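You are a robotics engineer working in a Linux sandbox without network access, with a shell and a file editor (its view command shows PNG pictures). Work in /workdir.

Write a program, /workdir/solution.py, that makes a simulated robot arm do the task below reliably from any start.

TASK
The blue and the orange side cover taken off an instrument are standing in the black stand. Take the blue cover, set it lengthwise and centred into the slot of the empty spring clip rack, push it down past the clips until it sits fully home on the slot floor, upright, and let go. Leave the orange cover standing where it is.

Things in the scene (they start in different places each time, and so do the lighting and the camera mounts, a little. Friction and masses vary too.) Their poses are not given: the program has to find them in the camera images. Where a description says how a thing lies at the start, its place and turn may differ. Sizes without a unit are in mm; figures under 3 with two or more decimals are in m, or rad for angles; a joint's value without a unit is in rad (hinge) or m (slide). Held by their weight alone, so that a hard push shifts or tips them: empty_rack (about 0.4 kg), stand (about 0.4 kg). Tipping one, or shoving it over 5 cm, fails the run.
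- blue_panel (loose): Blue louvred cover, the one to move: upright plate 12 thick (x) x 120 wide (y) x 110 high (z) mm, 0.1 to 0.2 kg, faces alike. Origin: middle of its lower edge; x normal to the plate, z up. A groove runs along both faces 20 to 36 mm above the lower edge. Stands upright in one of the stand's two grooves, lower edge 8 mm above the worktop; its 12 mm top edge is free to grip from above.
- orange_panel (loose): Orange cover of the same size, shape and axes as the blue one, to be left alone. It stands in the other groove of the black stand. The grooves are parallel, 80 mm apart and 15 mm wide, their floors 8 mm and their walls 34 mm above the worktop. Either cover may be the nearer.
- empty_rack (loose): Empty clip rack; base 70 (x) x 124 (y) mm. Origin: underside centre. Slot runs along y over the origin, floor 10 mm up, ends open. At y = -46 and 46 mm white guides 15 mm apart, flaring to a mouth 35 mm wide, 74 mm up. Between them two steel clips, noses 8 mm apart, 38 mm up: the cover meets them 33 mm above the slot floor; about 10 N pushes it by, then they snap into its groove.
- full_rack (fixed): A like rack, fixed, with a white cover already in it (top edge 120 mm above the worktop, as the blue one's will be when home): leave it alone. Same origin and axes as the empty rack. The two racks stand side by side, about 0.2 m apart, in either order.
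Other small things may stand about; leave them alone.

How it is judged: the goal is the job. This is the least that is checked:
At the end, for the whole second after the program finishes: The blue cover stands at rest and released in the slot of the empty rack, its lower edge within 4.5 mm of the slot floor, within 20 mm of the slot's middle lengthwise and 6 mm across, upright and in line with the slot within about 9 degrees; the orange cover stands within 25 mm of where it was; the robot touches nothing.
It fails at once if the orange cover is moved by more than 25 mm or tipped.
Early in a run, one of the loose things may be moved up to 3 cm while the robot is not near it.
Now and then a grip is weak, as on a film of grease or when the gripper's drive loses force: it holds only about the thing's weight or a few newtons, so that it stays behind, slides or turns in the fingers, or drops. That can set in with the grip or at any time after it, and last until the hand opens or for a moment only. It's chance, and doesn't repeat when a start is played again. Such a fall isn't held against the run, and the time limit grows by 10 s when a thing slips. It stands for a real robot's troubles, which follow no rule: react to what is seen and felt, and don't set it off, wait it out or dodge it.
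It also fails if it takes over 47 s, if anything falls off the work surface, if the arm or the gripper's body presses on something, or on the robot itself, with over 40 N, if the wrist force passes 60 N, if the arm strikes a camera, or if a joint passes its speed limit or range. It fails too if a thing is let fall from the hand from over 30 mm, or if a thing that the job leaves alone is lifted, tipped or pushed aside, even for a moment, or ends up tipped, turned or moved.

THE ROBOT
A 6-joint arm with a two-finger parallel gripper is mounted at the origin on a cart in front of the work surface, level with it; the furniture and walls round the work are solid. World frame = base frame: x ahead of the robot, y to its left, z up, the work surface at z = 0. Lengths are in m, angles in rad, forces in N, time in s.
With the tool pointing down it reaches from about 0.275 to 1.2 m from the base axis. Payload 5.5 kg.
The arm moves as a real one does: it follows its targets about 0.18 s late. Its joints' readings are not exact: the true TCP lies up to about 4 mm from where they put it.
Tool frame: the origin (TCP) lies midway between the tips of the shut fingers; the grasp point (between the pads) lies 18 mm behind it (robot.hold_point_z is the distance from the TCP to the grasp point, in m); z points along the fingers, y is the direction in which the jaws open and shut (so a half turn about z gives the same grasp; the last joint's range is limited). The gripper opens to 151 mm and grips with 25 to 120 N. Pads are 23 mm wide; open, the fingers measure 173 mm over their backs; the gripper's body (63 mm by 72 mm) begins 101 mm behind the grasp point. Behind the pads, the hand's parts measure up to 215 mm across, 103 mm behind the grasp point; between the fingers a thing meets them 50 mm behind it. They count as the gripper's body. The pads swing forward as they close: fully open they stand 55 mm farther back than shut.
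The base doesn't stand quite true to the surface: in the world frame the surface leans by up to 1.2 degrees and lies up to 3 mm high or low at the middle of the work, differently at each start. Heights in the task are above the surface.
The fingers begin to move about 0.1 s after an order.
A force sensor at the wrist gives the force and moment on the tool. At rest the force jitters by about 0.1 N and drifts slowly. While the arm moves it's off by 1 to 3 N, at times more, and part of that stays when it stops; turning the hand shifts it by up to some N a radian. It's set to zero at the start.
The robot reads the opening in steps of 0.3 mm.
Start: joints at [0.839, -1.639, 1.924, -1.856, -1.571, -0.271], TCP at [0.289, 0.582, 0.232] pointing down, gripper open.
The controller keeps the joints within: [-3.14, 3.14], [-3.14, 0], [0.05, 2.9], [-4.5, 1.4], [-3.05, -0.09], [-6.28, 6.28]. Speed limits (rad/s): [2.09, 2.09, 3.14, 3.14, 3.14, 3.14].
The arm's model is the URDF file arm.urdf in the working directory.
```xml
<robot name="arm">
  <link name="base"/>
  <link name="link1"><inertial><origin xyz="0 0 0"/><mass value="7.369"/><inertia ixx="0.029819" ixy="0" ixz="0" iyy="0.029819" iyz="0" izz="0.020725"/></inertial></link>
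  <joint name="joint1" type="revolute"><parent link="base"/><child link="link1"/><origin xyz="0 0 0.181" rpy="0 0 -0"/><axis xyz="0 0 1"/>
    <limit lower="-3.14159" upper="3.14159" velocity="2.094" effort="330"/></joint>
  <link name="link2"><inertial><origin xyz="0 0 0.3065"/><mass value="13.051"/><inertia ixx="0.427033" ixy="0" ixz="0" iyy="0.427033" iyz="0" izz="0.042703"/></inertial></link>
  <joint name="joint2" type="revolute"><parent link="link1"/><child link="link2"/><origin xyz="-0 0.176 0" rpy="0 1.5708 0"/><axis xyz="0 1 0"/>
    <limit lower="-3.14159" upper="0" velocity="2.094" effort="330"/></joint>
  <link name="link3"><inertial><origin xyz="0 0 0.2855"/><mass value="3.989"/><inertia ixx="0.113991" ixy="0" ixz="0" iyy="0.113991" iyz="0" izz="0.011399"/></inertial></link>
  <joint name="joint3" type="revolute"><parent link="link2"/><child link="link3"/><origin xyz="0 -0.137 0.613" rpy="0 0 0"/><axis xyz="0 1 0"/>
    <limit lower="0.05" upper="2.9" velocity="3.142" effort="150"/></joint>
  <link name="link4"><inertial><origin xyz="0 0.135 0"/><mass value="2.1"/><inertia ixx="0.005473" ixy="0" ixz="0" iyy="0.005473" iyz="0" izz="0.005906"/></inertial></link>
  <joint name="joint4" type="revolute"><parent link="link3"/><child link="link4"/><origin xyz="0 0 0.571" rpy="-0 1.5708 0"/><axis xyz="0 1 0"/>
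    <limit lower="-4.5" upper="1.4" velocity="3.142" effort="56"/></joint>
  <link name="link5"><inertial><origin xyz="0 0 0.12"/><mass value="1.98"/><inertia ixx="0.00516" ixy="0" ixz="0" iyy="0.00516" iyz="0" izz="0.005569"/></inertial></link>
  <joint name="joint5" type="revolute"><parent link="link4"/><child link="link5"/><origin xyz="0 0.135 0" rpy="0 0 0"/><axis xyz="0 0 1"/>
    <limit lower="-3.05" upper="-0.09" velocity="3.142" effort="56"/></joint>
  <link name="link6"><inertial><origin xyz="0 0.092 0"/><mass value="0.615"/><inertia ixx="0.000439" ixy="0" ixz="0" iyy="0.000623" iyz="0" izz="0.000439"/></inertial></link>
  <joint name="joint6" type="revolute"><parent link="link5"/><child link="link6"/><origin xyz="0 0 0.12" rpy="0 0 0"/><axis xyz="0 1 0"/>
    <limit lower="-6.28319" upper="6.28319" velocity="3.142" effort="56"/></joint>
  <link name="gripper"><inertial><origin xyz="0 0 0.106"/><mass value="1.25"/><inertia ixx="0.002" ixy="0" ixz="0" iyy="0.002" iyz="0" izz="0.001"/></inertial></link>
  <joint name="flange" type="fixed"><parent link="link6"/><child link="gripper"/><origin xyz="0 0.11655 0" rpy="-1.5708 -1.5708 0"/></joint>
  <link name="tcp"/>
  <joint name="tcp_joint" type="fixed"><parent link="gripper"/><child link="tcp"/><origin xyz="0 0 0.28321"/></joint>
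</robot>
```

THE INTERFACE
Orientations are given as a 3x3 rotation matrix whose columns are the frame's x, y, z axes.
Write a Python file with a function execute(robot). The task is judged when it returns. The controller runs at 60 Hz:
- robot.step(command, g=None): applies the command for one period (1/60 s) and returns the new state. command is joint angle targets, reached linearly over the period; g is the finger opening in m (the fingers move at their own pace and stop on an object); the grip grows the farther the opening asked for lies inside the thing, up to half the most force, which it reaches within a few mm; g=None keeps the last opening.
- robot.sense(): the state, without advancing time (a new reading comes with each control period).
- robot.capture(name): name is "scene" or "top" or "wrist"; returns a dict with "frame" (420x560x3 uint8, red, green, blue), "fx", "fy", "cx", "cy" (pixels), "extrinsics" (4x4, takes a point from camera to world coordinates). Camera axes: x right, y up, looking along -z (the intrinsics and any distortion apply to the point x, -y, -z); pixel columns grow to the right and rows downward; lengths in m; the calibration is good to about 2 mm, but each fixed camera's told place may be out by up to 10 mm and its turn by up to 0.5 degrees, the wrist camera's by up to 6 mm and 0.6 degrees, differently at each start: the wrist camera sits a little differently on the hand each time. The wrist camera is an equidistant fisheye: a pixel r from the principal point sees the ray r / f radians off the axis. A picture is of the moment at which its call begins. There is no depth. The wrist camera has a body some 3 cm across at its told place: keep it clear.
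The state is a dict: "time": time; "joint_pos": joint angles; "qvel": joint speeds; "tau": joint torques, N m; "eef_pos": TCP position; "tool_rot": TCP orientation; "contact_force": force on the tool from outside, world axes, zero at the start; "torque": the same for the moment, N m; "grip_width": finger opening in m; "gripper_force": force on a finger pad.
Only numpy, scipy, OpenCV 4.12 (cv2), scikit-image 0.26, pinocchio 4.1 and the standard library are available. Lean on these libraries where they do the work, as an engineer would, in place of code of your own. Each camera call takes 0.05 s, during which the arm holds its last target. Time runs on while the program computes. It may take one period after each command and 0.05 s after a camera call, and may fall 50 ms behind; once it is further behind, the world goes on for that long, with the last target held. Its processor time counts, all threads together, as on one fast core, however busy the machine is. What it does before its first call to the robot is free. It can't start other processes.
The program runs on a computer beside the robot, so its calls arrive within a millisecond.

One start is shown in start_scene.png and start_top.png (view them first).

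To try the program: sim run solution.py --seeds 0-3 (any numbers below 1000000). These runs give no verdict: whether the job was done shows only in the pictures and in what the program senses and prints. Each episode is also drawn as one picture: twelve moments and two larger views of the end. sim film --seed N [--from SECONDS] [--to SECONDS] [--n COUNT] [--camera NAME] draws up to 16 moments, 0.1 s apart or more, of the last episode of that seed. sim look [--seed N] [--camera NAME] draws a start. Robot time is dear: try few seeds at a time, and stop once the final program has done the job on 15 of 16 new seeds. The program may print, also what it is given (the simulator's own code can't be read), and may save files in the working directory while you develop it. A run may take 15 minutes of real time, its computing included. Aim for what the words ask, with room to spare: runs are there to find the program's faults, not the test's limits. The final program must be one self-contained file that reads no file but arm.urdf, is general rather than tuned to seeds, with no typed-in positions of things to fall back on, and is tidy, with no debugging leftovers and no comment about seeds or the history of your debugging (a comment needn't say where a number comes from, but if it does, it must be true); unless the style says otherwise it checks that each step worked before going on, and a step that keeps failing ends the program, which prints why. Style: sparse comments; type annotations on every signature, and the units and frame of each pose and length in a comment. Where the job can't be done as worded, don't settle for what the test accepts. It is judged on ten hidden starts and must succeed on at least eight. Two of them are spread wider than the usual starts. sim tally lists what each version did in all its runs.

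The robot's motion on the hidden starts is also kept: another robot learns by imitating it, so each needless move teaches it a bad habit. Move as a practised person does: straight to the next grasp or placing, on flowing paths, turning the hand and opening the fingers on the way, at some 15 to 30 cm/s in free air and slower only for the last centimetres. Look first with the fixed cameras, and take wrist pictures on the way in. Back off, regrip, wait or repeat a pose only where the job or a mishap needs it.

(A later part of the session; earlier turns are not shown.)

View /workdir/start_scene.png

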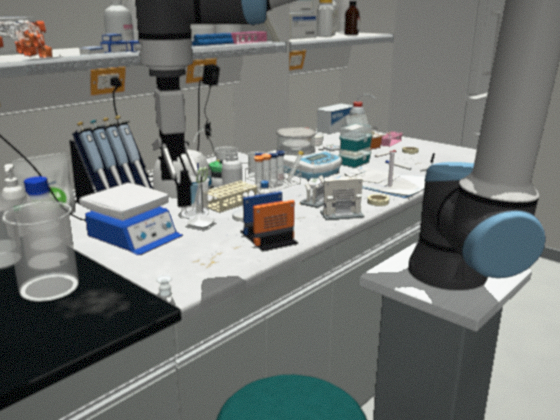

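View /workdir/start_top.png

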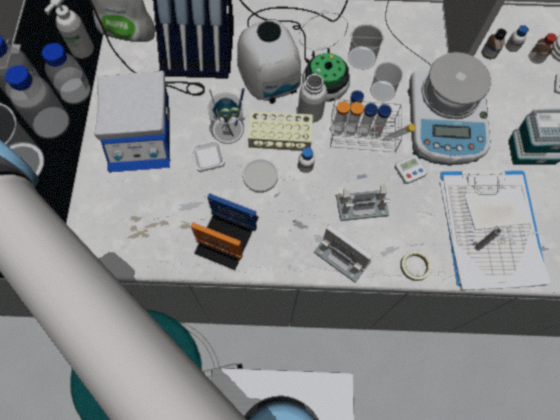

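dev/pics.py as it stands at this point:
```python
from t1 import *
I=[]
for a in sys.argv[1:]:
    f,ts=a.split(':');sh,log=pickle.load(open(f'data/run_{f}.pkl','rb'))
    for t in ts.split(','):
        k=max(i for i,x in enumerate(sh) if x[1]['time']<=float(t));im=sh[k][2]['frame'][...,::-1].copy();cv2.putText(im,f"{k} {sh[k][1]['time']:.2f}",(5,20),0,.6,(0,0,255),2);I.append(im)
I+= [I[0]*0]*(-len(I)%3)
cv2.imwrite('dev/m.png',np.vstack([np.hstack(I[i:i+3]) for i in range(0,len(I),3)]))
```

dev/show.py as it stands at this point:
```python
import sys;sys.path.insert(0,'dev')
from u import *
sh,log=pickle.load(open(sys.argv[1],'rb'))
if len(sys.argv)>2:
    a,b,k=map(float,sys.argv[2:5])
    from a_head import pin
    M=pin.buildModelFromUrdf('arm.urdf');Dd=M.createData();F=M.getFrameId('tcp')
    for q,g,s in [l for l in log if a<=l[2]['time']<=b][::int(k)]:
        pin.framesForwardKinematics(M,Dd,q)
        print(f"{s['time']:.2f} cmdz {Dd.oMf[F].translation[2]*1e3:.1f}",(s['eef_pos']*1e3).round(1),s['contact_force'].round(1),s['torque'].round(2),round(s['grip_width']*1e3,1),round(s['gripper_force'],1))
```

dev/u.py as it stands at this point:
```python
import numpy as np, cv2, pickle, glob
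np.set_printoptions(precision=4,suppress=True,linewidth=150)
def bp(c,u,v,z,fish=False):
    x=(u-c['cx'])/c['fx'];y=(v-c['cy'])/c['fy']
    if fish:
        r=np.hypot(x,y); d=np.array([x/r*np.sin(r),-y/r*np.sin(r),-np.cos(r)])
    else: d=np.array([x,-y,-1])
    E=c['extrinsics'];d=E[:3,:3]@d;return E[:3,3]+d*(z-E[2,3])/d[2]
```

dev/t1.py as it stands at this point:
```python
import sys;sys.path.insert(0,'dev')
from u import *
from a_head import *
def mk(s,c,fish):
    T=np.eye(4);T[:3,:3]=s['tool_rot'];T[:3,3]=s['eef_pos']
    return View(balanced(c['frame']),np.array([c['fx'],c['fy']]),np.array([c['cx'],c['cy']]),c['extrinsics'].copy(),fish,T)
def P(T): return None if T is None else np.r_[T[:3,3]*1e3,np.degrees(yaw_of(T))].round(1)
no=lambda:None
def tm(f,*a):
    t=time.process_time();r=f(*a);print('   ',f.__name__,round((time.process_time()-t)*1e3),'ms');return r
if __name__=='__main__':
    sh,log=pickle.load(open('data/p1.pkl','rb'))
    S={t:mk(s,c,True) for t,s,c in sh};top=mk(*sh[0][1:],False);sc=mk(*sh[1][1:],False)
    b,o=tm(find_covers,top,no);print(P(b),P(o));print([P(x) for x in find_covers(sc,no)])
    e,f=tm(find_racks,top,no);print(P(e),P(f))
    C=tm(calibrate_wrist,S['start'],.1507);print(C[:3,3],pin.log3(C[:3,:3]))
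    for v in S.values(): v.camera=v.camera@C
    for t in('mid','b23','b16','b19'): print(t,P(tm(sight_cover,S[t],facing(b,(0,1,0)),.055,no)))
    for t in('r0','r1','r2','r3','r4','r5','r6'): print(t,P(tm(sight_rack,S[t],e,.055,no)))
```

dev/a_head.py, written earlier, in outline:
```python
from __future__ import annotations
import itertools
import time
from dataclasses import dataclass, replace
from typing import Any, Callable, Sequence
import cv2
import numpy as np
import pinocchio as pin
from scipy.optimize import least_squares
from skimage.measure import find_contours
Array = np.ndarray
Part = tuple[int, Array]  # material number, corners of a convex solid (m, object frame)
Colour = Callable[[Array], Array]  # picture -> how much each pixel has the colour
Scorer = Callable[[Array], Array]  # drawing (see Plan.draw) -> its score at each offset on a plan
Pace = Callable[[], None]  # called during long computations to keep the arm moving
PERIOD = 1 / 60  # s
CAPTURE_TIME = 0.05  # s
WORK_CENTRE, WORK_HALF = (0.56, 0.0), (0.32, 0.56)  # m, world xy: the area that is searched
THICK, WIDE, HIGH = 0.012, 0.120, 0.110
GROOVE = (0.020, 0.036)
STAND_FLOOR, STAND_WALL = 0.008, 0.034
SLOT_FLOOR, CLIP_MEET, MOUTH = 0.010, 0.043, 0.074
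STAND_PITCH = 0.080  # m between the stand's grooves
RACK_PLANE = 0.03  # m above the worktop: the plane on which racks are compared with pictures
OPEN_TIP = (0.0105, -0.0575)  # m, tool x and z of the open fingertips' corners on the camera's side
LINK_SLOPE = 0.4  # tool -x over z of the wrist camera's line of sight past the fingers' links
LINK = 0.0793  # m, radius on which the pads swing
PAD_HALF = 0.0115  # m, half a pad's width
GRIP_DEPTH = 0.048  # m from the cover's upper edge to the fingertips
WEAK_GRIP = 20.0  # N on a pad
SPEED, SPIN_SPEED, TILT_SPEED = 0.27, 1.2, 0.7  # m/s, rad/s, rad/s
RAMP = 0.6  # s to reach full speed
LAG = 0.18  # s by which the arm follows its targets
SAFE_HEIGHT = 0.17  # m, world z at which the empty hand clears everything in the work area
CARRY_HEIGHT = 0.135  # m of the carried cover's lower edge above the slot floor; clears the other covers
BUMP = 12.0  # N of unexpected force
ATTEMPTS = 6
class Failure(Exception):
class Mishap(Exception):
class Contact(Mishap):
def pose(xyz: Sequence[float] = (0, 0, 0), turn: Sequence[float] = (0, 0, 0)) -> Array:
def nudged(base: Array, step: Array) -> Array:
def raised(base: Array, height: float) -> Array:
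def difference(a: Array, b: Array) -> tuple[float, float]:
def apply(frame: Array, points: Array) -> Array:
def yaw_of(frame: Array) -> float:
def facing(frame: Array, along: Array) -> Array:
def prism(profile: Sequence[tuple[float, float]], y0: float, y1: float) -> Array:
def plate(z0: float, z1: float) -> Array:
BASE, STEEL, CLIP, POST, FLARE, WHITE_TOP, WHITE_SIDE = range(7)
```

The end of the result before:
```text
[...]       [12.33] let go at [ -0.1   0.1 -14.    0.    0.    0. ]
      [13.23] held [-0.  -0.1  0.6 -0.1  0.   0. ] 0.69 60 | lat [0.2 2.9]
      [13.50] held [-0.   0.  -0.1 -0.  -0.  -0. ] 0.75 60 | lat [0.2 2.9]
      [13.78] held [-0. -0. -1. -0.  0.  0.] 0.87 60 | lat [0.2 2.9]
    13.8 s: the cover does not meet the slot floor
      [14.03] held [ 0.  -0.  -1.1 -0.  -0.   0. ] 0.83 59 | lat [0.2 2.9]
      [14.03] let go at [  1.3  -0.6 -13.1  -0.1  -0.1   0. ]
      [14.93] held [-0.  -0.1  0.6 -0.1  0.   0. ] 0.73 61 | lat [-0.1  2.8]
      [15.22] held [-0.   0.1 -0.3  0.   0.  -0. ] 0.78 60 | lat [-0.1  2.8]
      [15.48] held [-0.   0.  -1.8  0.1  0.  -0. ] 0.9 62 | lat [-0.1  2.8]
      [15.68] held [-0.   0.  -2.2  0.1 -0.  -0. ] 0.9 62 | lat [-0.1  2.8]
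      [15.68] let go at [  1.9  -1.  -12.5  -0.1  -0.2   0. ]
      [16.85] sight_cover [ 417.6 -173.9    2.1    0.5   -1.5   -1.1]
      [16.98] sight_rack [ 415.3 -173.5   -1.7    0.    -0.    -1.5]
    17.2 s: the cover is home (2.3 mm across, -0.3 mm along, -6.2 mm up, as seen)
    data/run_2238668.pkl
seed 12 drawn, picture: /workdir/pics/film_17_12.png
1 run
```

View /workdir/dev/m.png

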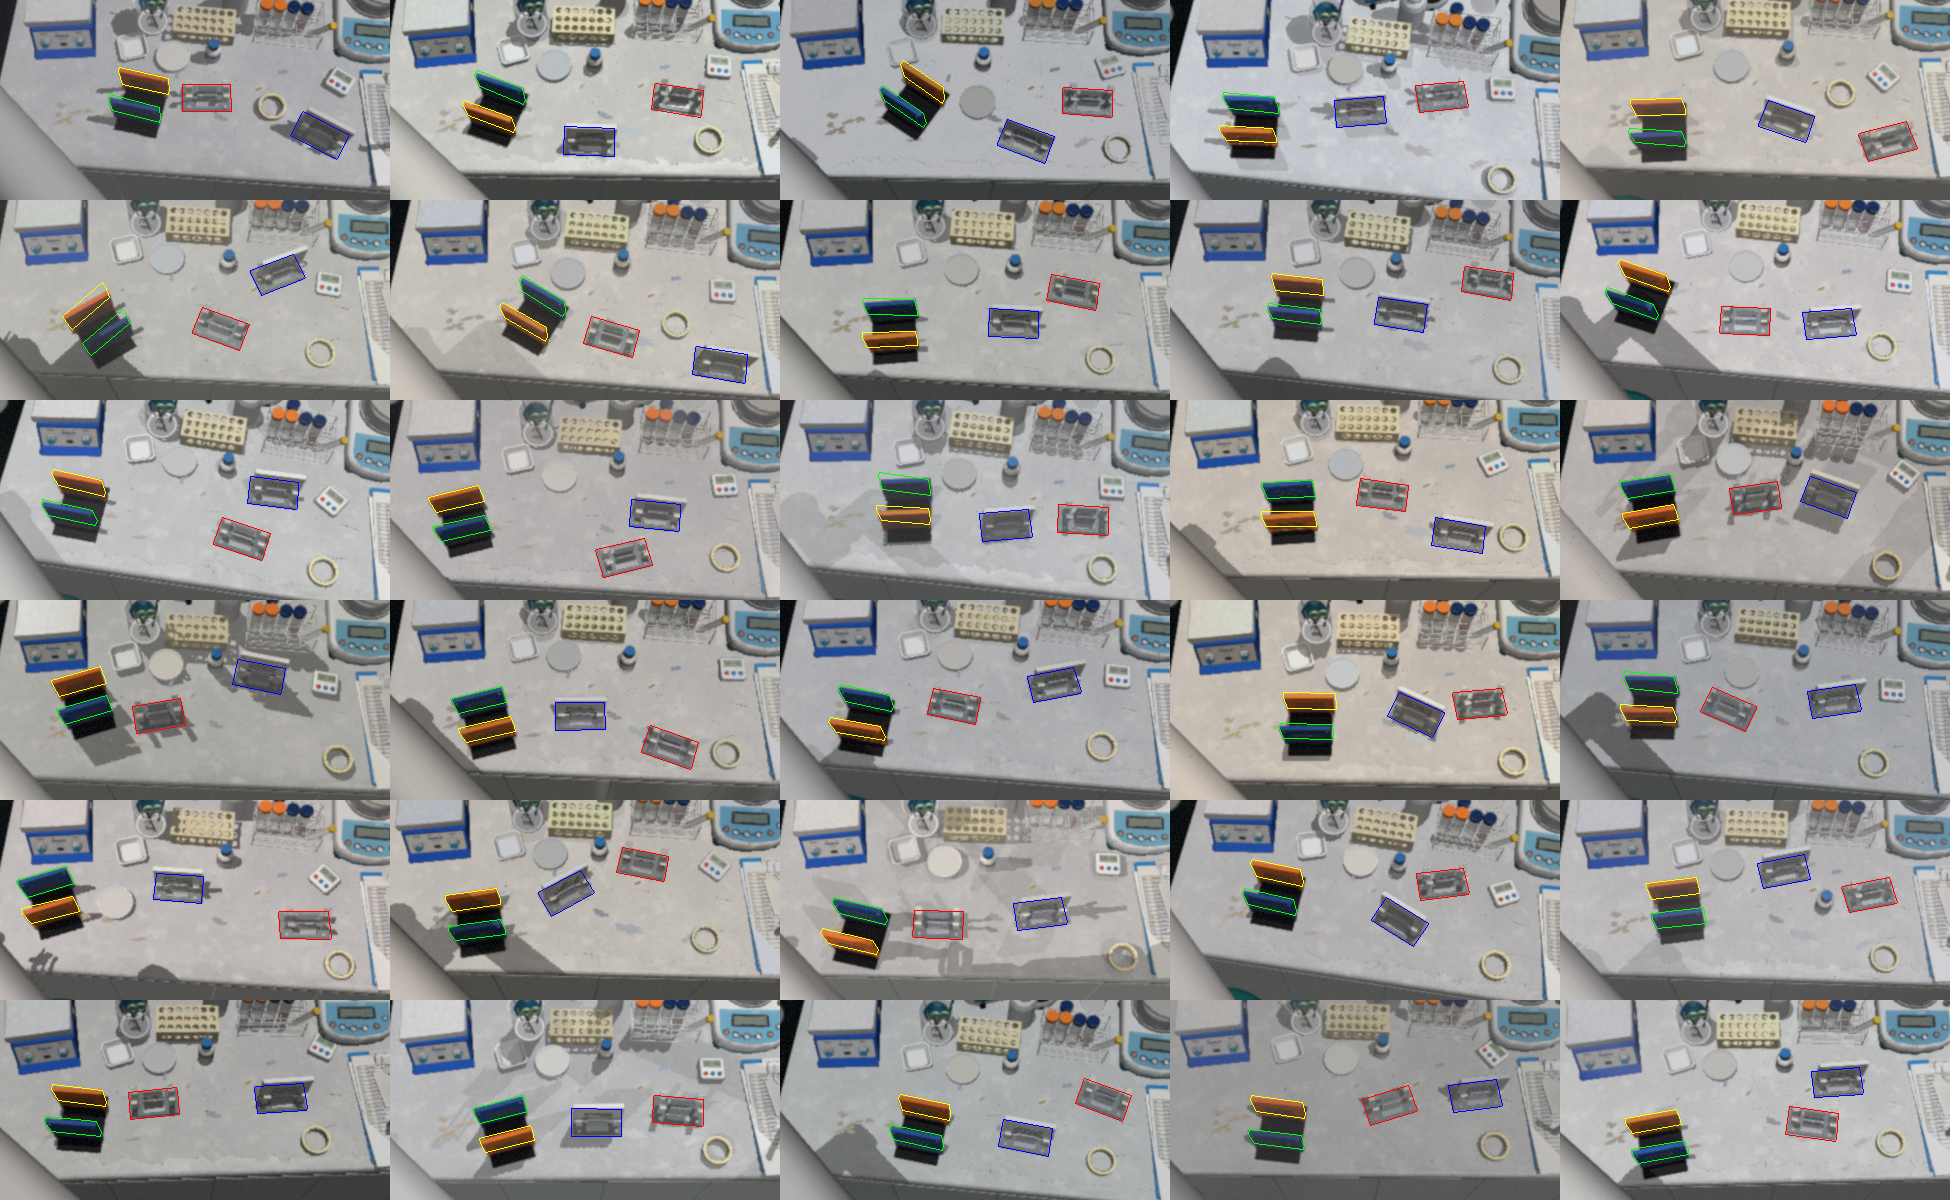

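```bash
cd /workdir; sim film --seed 10 --from 16.5 --to 18.6 --n 4 --camera scene; sim film --seed 11 --from 10 --to 11.2 --n 4 --camera scene; python3 dev/pics.py 2237656:17.25,18.3,18.6 2238075:7.8,10.72,11.2;  python3 dev/show.py data/run_2237656.pkl 18.1 18.9 1; python3 dev/show.py data/run_2238075.pkl 10.9 11.3 1; ls -t pics | head -3
```

View /workdir/dev/m.png

View /workdir/pics/film_15_10.png

View /workdir/pics/film_16_11.png

```text
picture: /workdir/pics/part_1_10.png
picture: /workdir/pics/part_2_11.png
18.10 cmdz 114.3 [ 653.2 -258.   115.8] [-0.2 -1.1 -1.5] [ 0.93  3.61 -0.04] 117.9 89.0
18.12 cmdz 113.9 [ 653.2 -258.   115.7] [-0.9 -1.3  0.4] [ 0.66  3.03 -0.1 ] 117.9 89.0
18.13 cmdz 113.4 [ 653.2 -257.9  115.5] [-0.4 -1.3  2.3] [ 0.57  2.53 -0.07] 117.9 89.1
18.15 cmdz 112.9 [ 653.1 -257.9  115.5] [ 0.3 -1.4  3. ] [ 0.69  2.27 -0.11] 117.9 89.1
18.17 cmdz 112.4 [ 653.1 -257.8  115.3] [ 0.9 -1.3  1.5] [0.8  2.81 0.1 ] 117.9 89.0
18.18 cmdz 111.8 [ 653.  -257.7  115. ] [ 0.3 -1.  -0.8] [0.97 3.48 0.08] 117.9 89.0
18.20 cmdz 111.2 [ 653.  -257.7  114.7] [ 0.6 -1.8 -1. ] [0.96 3.55 0.01] 117.9 89.0
18.22 cmdz 109.4 [ 652.9 -257.6  114.4] [ 0.6 -1.6 -1.4] [ 0.94  3.63 -0.03] 117.9 89.0
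18.28 cmdz 107.5 [ 652.8 -257.4  112.9] [ 0.3 -1.3 -0.8] [ 0.94  3.62 -0.02] 117.9 89.0
18.30 cmdz 106.7 [ 652.7 -257.3  112.4] [ 0.2 -1.2 -1.3] [ 0.96  3.63 -0.03] 117.9 89.0
18.32 cmdz 105.9 [ 652.7 -257.3  112. ] [-0.3 -1.5 -1.1] [ 0.94  3.62 -0.04] 117.9 89.0
18.33 cmdz 105.0 [ 652.7 -257.2  111.5] [ 0.4 -1.1 -0.5] [ 0.95  3.51 -0.02] 117.9 89.0
18.35 cmdz 104.1 [ 652.7 -257.2  111. ] [ 0.3 -1.1 -0.6] [ 0.95  3.54 -0.03] 117.9 89.0
18.37 cmdz 103.2 [ 652.7 -257.1  110.5] [ 0.4 -1.2 -0.4] [ 0.93  3.52 -0.02] 117.9 89.0
18.38 cmdz 102.3 [ 652.7 -257.1  109.9] [ 0.3 -1.1 -0.4] [ 0.95  3.55 -0.03] 117.9 89.0
18.40 cmdz 101.4 [ 652.7 -257.1  109.3] [ 0.2 -1.  -0.6] [ 0.92  3.49 -0.04] 117.9 89.0
18.42 cmdz 100.5 [ 652.7 -257.1  108.6] [-0.1 -0.9  0.1] [ 0.87  3.36 -0.04] 117.9 89.0
18.43 cmdz 99.6 [ 652.7 -257.   107.9] [ 0.1 -0.9  2.2] [ 0.7   2.68 -0.05] 117.9 89.2
18.45 cmdz 98.7 [ 652.7 -257.   107.3] [-0.4 -1.3  4.5] [ 0.49  1.78 -0.09] 117.9 89.1
18.47 cmdz 97.8 [ 652.7 -257.   106.7] [-0.4 -1.2  8.1] [ 0.19  0.5  -0.17] 117.9 89.2
18.48 cmdz 96.8 [ 652.7 -257.   106.1] [-0.8 -1.5 12.8] [-0.21 -1.1  -0.19] 117.9 89.3
18.50 cmdz 94.6 [ 652.8 -257.   105.5] [-0.9 -1.7 18.3] [-0.65 -2.93 -0.24] 117.9 89.4
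18.57 cmdz 92.5 [ 653.1 -256.9  103.5] [-3.2 -0.8 45.4] [ -2.64 -11.78  -0.4 ] 117.9 89.9
18.58 cmdz 100.2 [ 653.2 -256.9  103. ] [-3.3 -0.3 52. ] [ -3.13 -13.99  -0.4 ] 117.9 90.0
18.60 cmdz 103.0 [ 653.3 -256.9  102.6] [-3.5 -0.3 57.7] [ -3.56 -15.95  -0.46] 117.9 90.0
10.90 cmdz 88.1 [ 495.4 -147.8   94.3] [ 1.3  1.4 -1.1] [-0.02 -1.3   0.  ] 137.9 0.0
10.92 cmdz 87.5 [ 495.4 -147.7   93.6] [ 1.3  0.8 -1.1] [-0.02 -1.3  -0.01] 137.9 0.0
10.93 cmdz 86.8 [ 495.4 -147.7   92.9] [ 1.7  0.9 -0.6] [-0.03 -1.28  0.03] 137.9 0.0
10.95 cmdz 86.0 [ 495.5 -147.6   92.4] [ 1.7  0.7 -0.2] [-0.03 -1.29  0.02] 137.9 0.0
10.97 cmdz 85.2 [ 495.5 -147.6   91.8] [2.  1.  0.1] [-0.02 -1.28  0.01] 137.9 0.0
10.98 cmdz 84.3 [ 495.5 -147.4   91.2] [ 1.9  1.  -0.3] [-0.04 -1.29 -0.  ] 137.9 0.0
11.00 cmdz 83.4 [ 495.5 -147.2   90.6] [1.7 1.2 0. ] [-0.04 -1.32  0.01] 137.9 0.0
11.02 cmdz 82.5 [ 495.6 -147.1   90.1] [ 1.4  0.6 -0.3] [-0.03 -1.3   0.03] 137.9 0.0
11.03 cmdz 79.9 [ 495.6 -147.    89.4] [1.8 1.1 0.2] [-0.06 -1.31  0.01] 137.9 0.0
11.10 cmdz 77.2 [ 495.4 -146.1   86.6] [ 1.9  1.1 -0.6] [-0.02 -1.42  0.02] 137.9 0.0
11.12 cmdz 76.1 [ 495.3 -146.    85.8] [ 2.1  0.9 -1.1] [-0.01 -1.47  0.01] 137.9 0.0
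11.13 cmdz 75.0 [ 495.1 -145.8   85. ] [1.9 0.7 1.2] [-0.06 -1.01  0.14] 137.9 1.1
11.15 cmdz 73.8 [ 494.9 -145.6   84.2] [-0.1 -2.5 21.8] [0.38 2.77 0.8 ] 138.1 10.3
11.17 cmdz 84.2 [ 494.8 -145.6   83.7] [-2.9 -2.6 48.3] [2.37 7.73 0.96] 138.1 20.7
11.18 cmdz 83.7 [ 494.8 -145.7   83.3] [-6.7 -0.7 67.9] [ 4.43 11.94  0.95] 138.1 28.1
part_2_11.png
part_1_10.png
film_17_12.png
```

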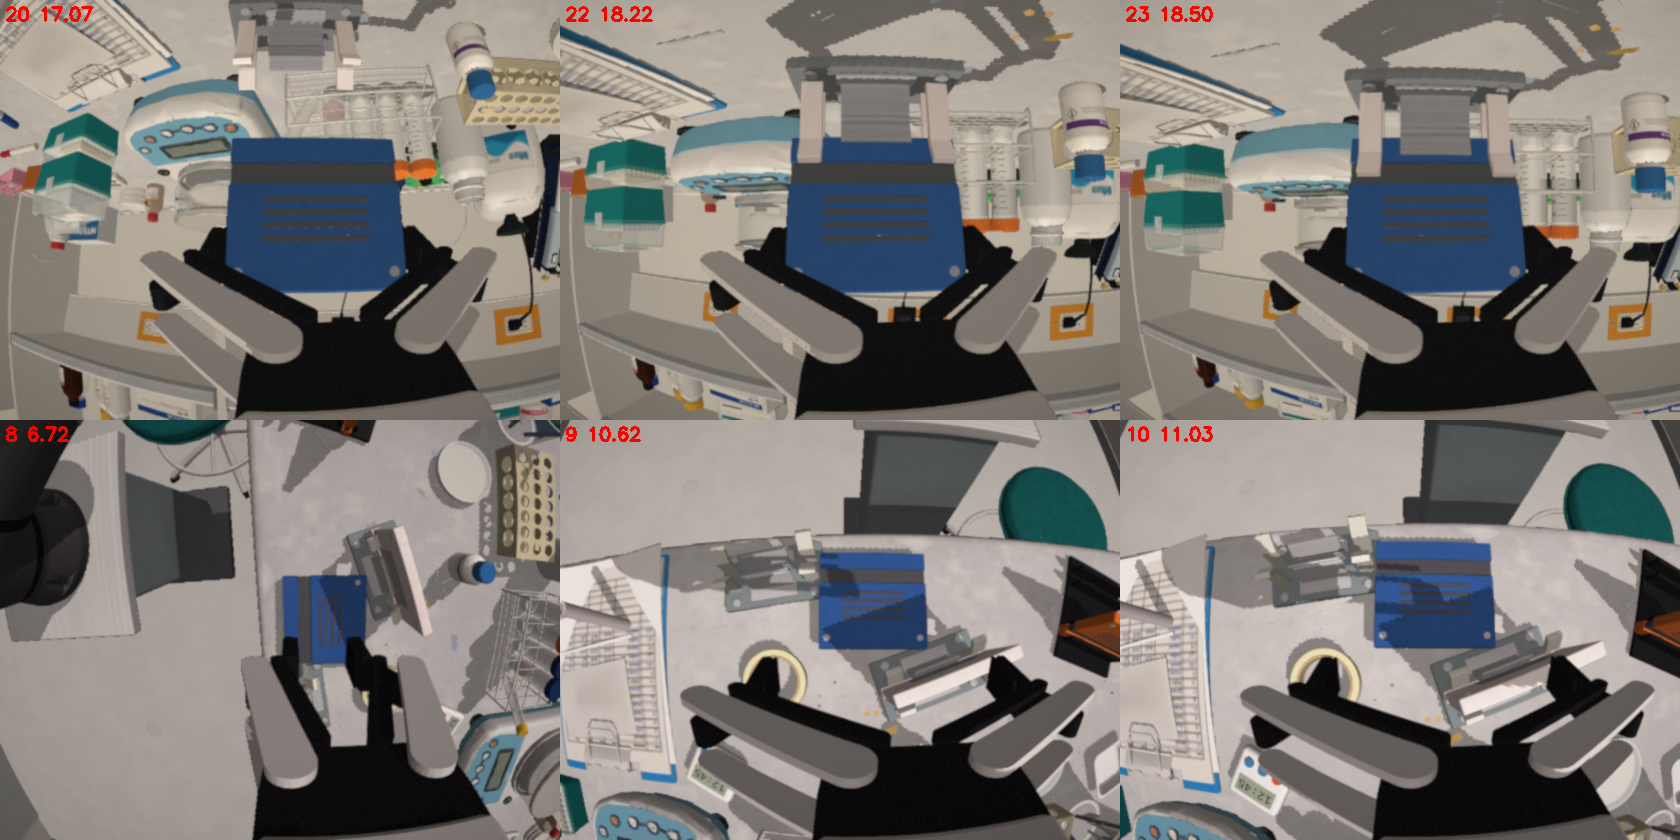

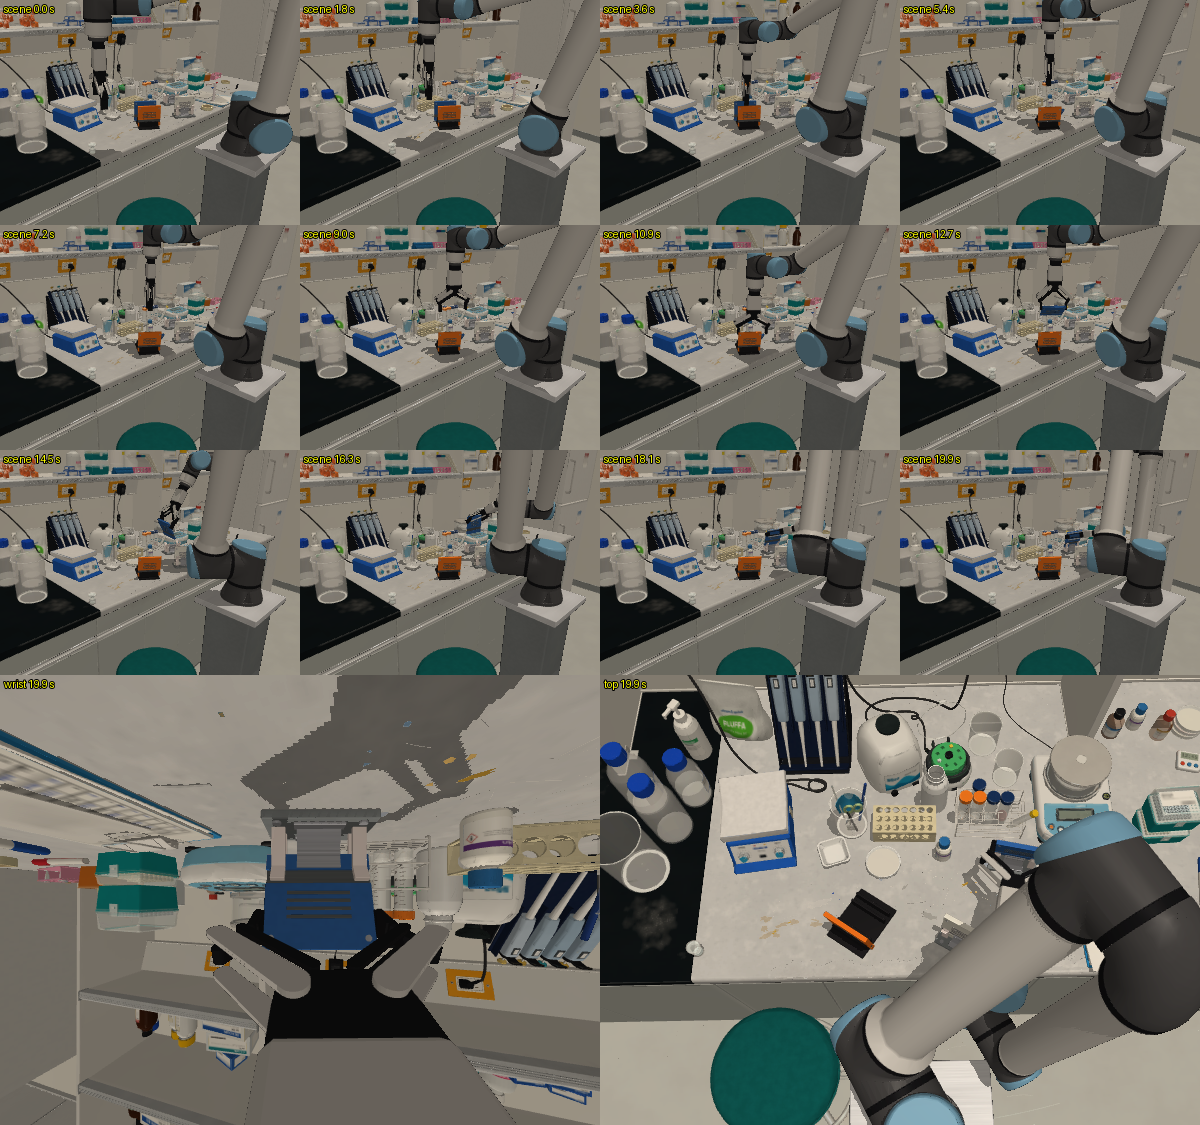

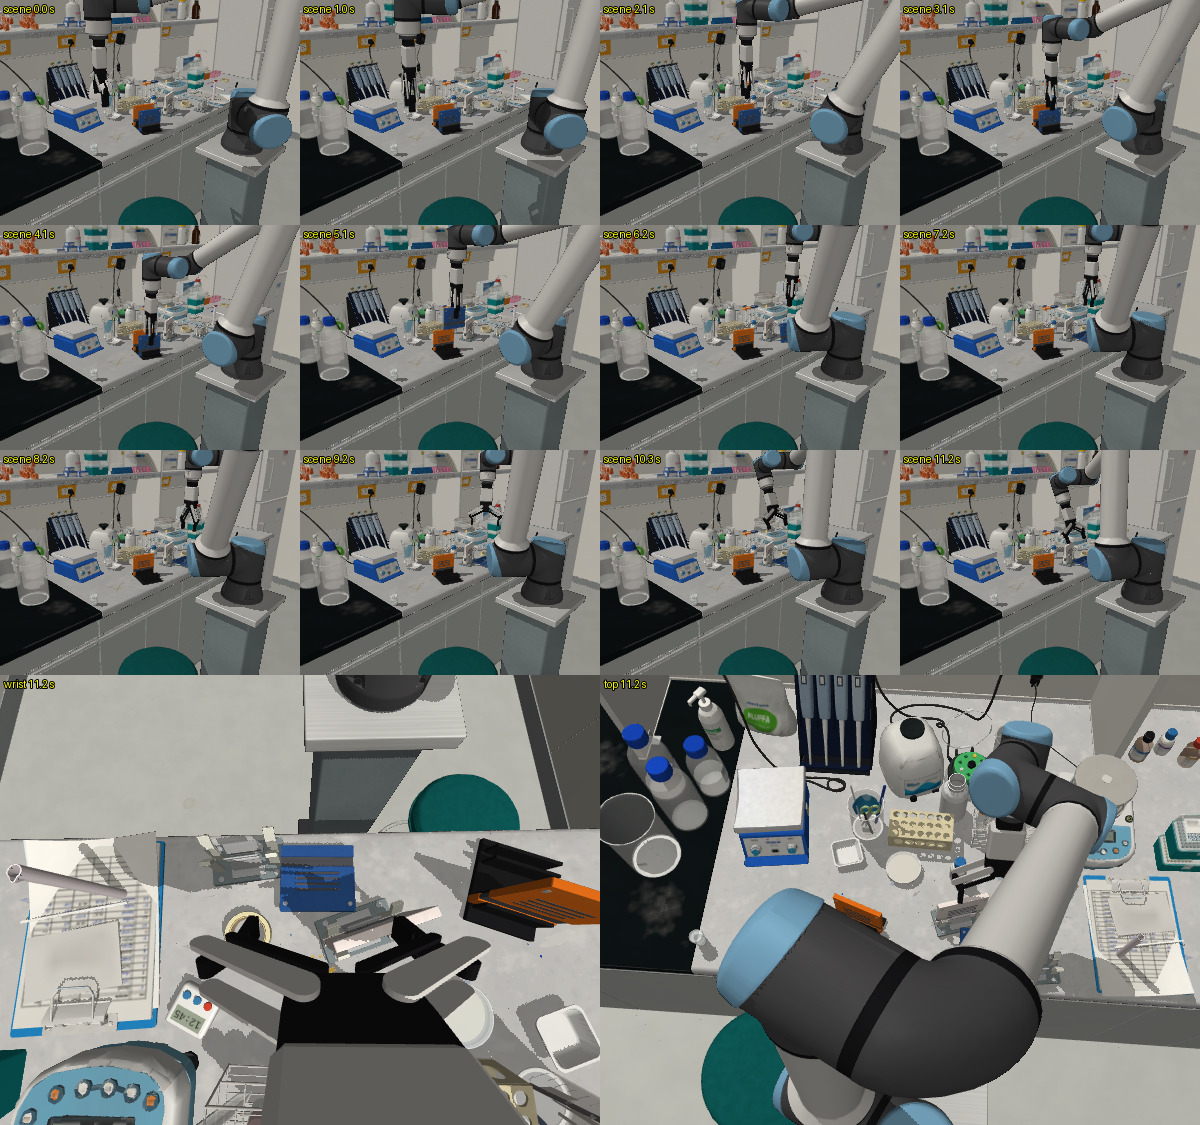

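```bash
cd /workdir; python3 - <<'E'
import sys;sys.path.insert(0,'dev')
from u import *
sh,log=pickle.load(open('data/run_2237656.pkl','rb'))
for q,g,s in log[::15]:
    if s['time']>10: print(round(s['time'],2),(s['eef_pos']*1e3).round(),round(np.degrees(np.arccos(-s['tool_rot'][2,2]))),s['contact_force'].round(1),round(s['gripper_force']),s['joint_pos'].round(2))
print([round(s['time'],2) for n,s,c in sh])
E
python3 dev/pics.py 2237656:9.3,11,11.7,12.3,12.9,13.5,14.1,14.7,15.3,15.9,16.6,17.2
```

View /workdir/dev/m.png

```text
10.02 [456. 125. 136.] 1 [ 0.2  1.1 -0.4] 0 [-0.13 -1.91  2.31 -1.96 -1.55  0.48]
10.27 [456. 126. 112.] 1 [0.4 0.1 0.5] 0 [-0.13 -1.89  2.34 -2.01 -1.55  0.48]
10.52 [455. 126.  87.] 1 [ 1.3 -0.1 -0.1] 0 [-0.13 -1.86  2.38 -2.07 -1.55  0.48]
10.77 [455. 127.  63.] 1 [ 0.8 -0.2  0.5] 0 [-0.13 -1.83  2.41 -2.13 -1.55  0.48]
11.02 [455. 127.  50.] 1 [ 1.2  0.9 -0.7] 0 [-0.13 -1.82  2.42 -2.16 -1.55  0.48]
11.27 [455. 127.  48.] 1 [-11.   -0.6  10.3] 37 [-0.13 -1.81  2.42 -2.17 -1.55  0.48]
11.57 [455. 127.  48.] 1 [-2.2  1.   9.2] 83 [-0.13 -1.81  2.42 -2.17 -1.55  0.48]
11.82 [455. 127.  54.] 1 [ 1.7  0.7 -3.2] 89 [-0.13 -1.82  2.42 -2.15 -1.55  0.48]
12.12 [455. 127. 102.] 1 [ 1.3  1.2 -2.3] 89 [-0.13 -1.88  2.36 -2.03 -1.55  0.48]
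12.37 [456. 127. 161.] 1 [ 1.7  1.3 -0.2] 89 [-0.13 -1.93  2.27 -1.9  -1.55  0.48]
12.67 [456. 125. 199.] 2 [ 1.2  1.3 -1.6] 89 [-0.13 -1.95  2.22 -1.82 -1.55  0.49]
12.92 [462. 114. 202.] 3 [ 1.7  1.  -0.8] 89 [-0.17 -1.94  2.2  -1.79 -1.53  0.54]
13.22 [475.  86. 203.] 7 [ 1.8 -0.3 -1.7] 89 [-0.27 -1.9   2.17 -1.74 -1.48  0.64]
13.47 [487.  62. 203.] 11 [ 2.2 -0.7 -1.1] 89 [-0.36 -1.87  2.15 -1.71 -1.43  0.73]
13.77 [502.  32. 203.] 16 [ 1.8 -0.6 -2.3] 89 [-0.47 -1.85  2.13 -1.69 -1.36  0.84]
14.02 [515.   8. 203.] 19 [ 1.3  0.4 -2.7] 89 [-0.57 -1.83  2.14 -1.68 -1.29  0.92]
14.27 [527. -17. 202.] 23 [ 1.8  0.5 -1.9] 89 [-0.66 -1.83  2.15 -1.69 -1.22  1.01]
14.57 [542. -46. 202.] 27 [ 2.   0.1 -1.5] 89 [-0.77 -1.84  2.18 -1.71 -1.13  1.11]
14.82 [554. -71. 202.] 31 [ 1.8  0.9 -2.9] 89 [-0.86 -1.86  2.22 -1.76 -1.05  1.21]
15.12 [ 569. -101.  202.] 36 [ 3.3 -1.  -2.2] 89 [-0.95 -1.89  2.29 -1.85 -0.96  1.36]
15.37 [ 582. -126.  202.] 39 [ 2.1 -0.8 -1. ] 89 [-1.01 -1.92  2.36 -1.97 -0.88  1.5 ]
15.67 [ 597. -156.  202.] 44 [ 1.  -1.2 -0.9] 89 [-1.07 -1.96  2.46 -2.18 -0.81  1.73]
15.92 [ 609. -181.  202.] 48 [ 1.2 -1.7 -1.1] 89 [-1.09 -1.97  2.54 -2.45 -0.79  1.98]
16.22 [ 624. -211.  201.] 52 [ 2.8 -1.6 -0.4] 89 [-1.07 -1.91  2.63 -2.87 -0.83  2.33]
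16.47 [ 634. -231.  201.] 55 [ 1.6 -1.3 -1.2] 89 [-1.01 -1.83  2.67 -3.19 -0.93  2.59]
16.77 [ 638. -239.  202.] 57 [ 0.9 -1.1 -0.9] 89 [-0.98 -1.78  2.68 -3.32 -0.99  2.69]
17.02 [ 640. -242.  202.] 57 [ 0.8 -0.4 -0.9] 89 [-0.97 -1.77  2.68 -3.33 -0.99  2.69]
17.32 [ 651. -255.  188.] 57 [ 1.  -1.8 -0.6] 89 [-0.98 -1.69  2.66 -3.39 -0.98  2.68]
17.57 [ 653. -257.  156.] 57 [ 2.7 -0.7 -1.7] 89 [-0.98 -1.58  2.69 -3.53 -0.97  2.68]
17.82 [ 653. -258.  126.] 60 [ 1.9 -1.5 -0.6] 89 [-1.   -1.39  2.73 -3.81 -0.93  2.7 ]
18.12 [ 653. -258.  116.] 68 [-0.9 -1.3  0.4] 89 [-1.06 -1.13  2.76 -4.23 -0.84  2.76]
18.42 [ 653. -257.  109.] 70 [-0.1 -0.9  0.1] 89 [-1.07 -1.02  2.76 -4.39 -0.81  2.79]
[0.02, 0.08, 2.6, 3.03, 4.22, 4.77, 5.33, 6.03, 9.15, 9.57, 11.37, 11.97, 12.55, 13.13, 13.7, 14.28, 14.87, 15.43, 16.02, 16.47, 17.07, 17.93, 18.22, 18.5]
```

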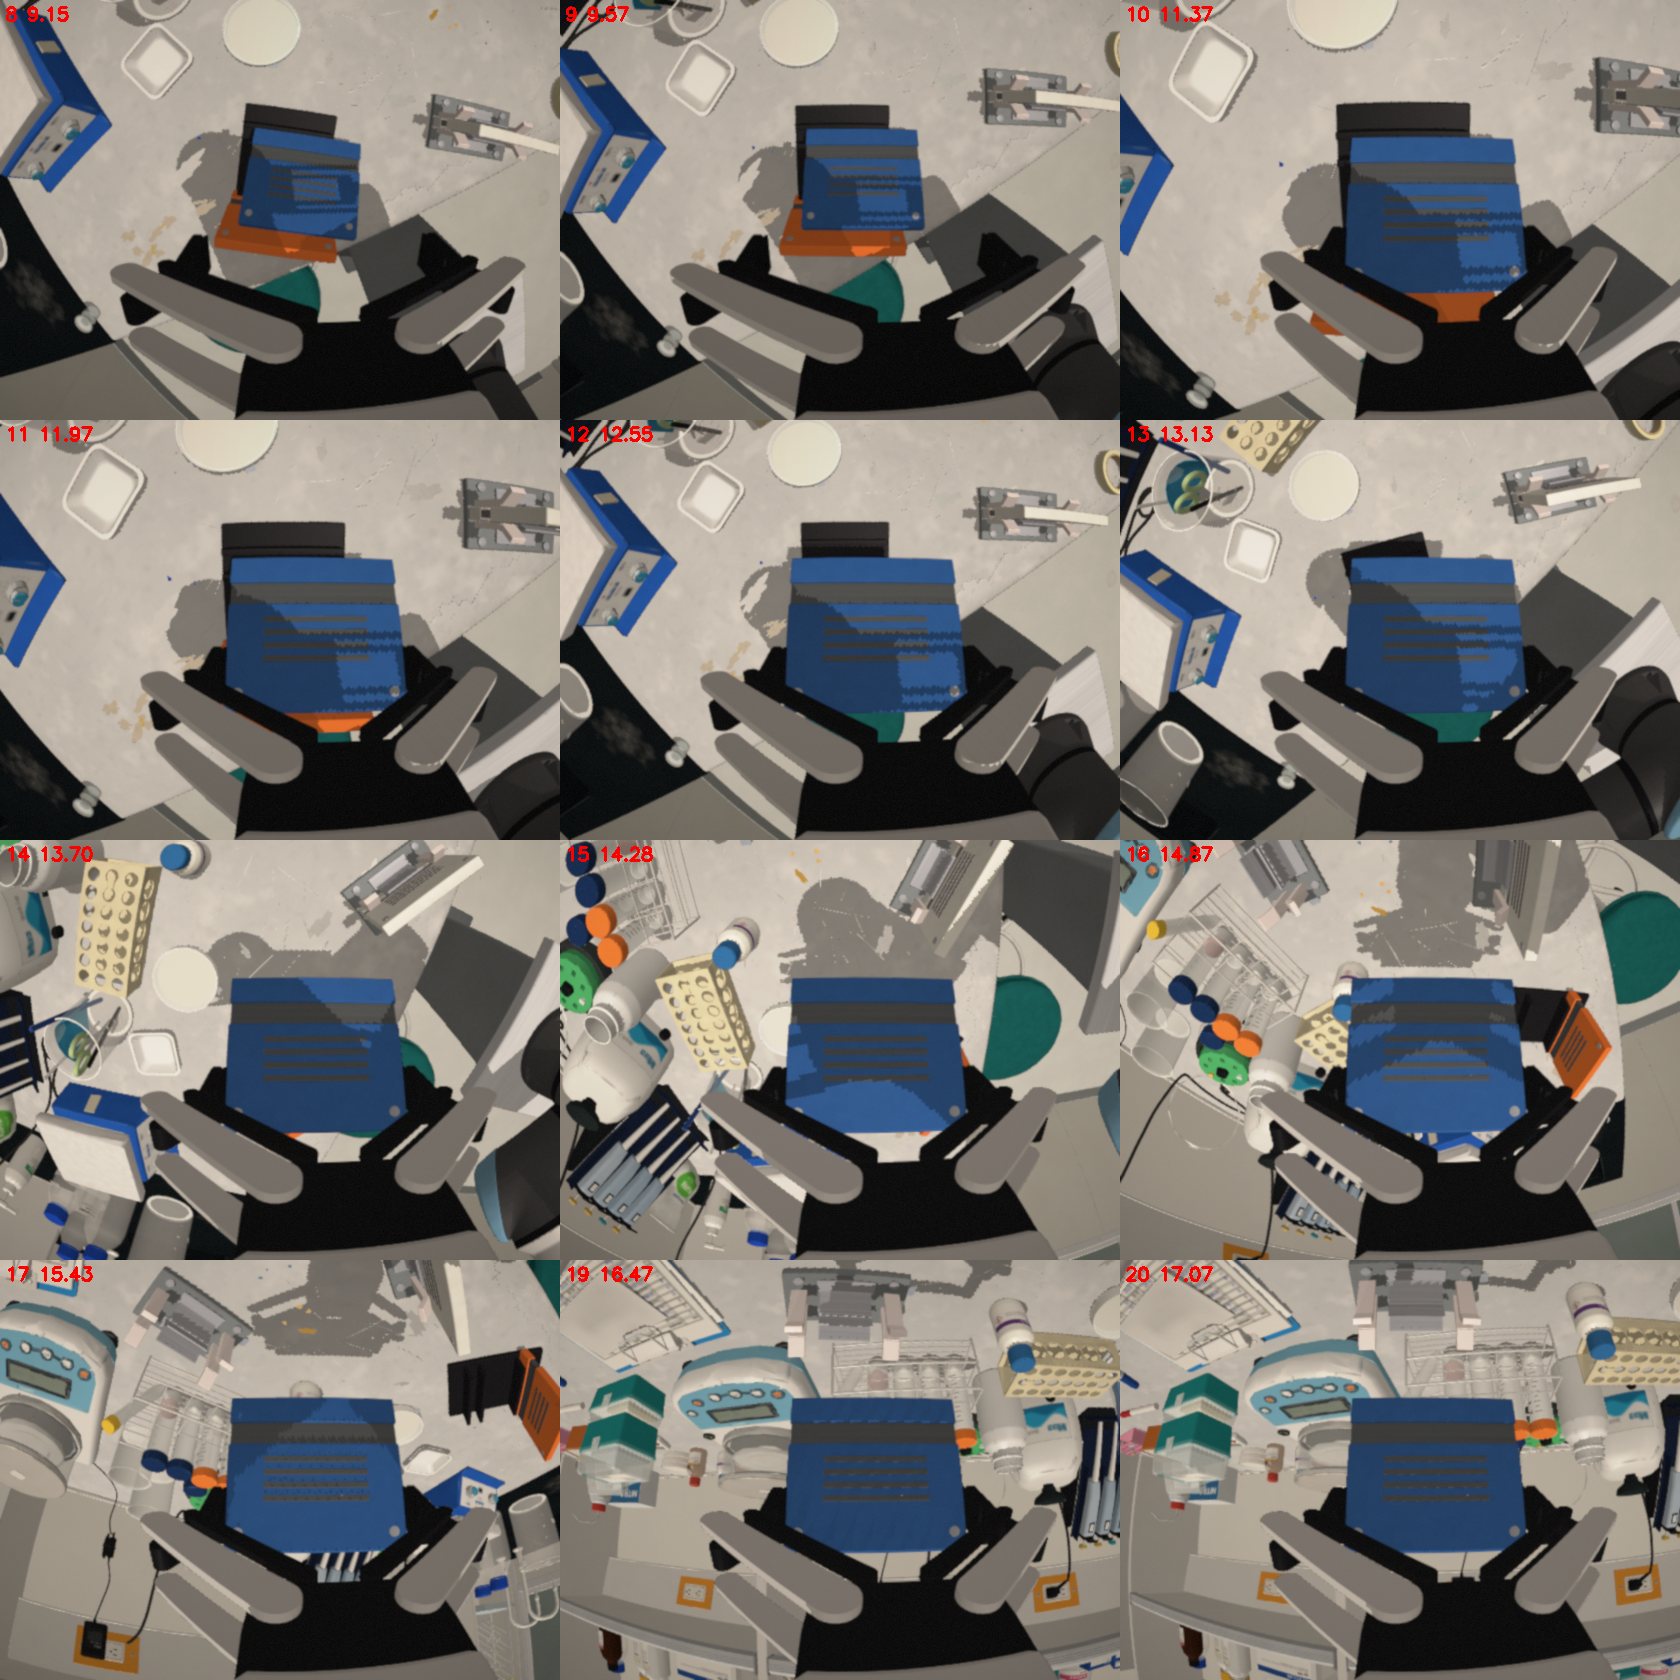

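```bash
cd /workdir; cat > dev/t9.py <<'E'
from t1 import *
import a_head
rows=[]
for f in '2222764 2226846 2226986 2226877 2226911 2229303 2233945 2234816 2230288 2236103 2238075 2238668 2228842'.split():
    sh,log=pickle.load(open(f'data/run_{f}.pkl','rb'));V=[mk(s,c,n=='wrist') for n,s,c in sh]
    C=calibrate_wrist(V[1],.1507);c0=facing(find_covers(V[0],no)[0],np.array([0,1,0]));rack=find_racks(V[0],no)[0]
    for v in V[1:]: v.camera=v.camera@C
    out=[]
    zg=V[4].hand[2,3]
    fl=[l[2]['eef_pos'][2] for l in log if l[2]['contact_force'][2]>12 and l[2]['time']>6]
    rs=[sight_rack(v,rack,.055,no) for v in V[5:] if np.linalg.norm(v.hand[:2,3]-rack[:2,3])<.075 and v.hand[2,3]>.17][:2]
    truth=(rs[-1][2,3]+.01-(fl[0]-zg))*1e3 if fl and rs and rs[-1] is not None and f in '2222764 2226846 2226986 2226877 2226911 2229303 2228842' else np.nan
    for sp in ((0.01,0.01,0.005,0,0,.1),(0.01,0.01,0.005,0,.05,.1),(0.01,0.01,0.005,0,.15,.1)):
        c=c0
        for v in V[2:4]:
            c=sight_cover(v,c,.055,0,no);d=fit_cover([v],c,sp,no)[0];top=apply(d,(0,0,HIGH));out.append(top[2]*1e3-110)
        out+=[np.degrees(pin.log3(c[:3,:3].T@d[:3,:3])[1]),(np.linalg.inv(V[4].hand)@np.r_[top,1])[1]*1e3]
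    print(f,round(truth,1),np.round(out,1))
E
export OMP_NUM_THREADS=1 OPENBLAS_NUM_THREADS=1; python3 dev/t9.py;python3 dev/pics.py 2238075:2.3,2.78 2238668:2.9 2233945:1.9,2.3 2226846:2.2; python3 -c "
import cv2,numpy as np
f=cv2.imread('dev/m.png');cv2.imwrite('dev/m.png',cv2.resize(np.hstack([f[r*420+110:r*420+310,c*560+260:c*560+360] for r in(0,1) for c in(0,1,2)]),None,fx=3.3,fy=3.3,interpolation=cv2.INTER_CUBIC))"
```

View /workdir/dev/m.png

```text
2222764 6.7 [ 8.9 20.8 -0.  -2.   6.8  8.9  0.8 -0.5  6.8  8.9  0.8 -0.5]
2226846 1.1 [11.7 15.8  0.  -2.4  2.7  4.8  1.1 -1.1  2.7  4.7  1.1 -1.1]
2226986 4.8 [ 2.6  2.   0.  -0.7  2.7  3.  -0.6 -1.1  2.7  3.  -0.6 -1.1]
2226877 6.2 [ 0.4 -1.3  0.  -0.3  1.6 -0.7 -1.4 -1.   1.6 -0.7 -1.4 -1. ]
2226911 6.6 [ 1.4  4.1 -0.  -1.6  1.3  1.9  0.8 -1.   1.3  1.9  0.8 -1. ]
2229303 13.7 [ 9.6 11.8  0.  -1.8  8.1  9.2  1.3 -1.1  8.   9.2  1.3 -1.1]
2233945 nan [-3.6 -1.4  0.  -0.3 -2.9 -0.7 -0.4 -0.6 -2.9 -0.7 -0.5 -0.6]
2234816 nan [ 9.8 -0.2  0.  -0.4  5.8 -0.1 -0.  -0.4  5.7 -0.1 -0.  -0.4]
2230288 nan [ 3.8  6.6  0.  -0.9  5.7  6.4  0.  -0.8  5.8  6.4  0.  -0.8]
2236103 nan [ 4.3 19.3  0.  -1.4  3.   3.8  1.3  0.3  3.   3.8  1.3  0.3]
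2238075 nan [-6.2 -7.2  0.  -0.3 -5.2 -6.3 -0.4 -0.7 -5.1 -6.3 -0.4 -0.7]
2238668 nan [-0.  -0.  -0.  -0.6  1.   0.7 -0.5 -1.   1.   0.7 -0.5 -1. ]
2228842 3.8 [ 0.7  3.5 -0.  -0.8  0.9  3.   0.2 -0.6  0.9  3.   0.2 -0.6]
```

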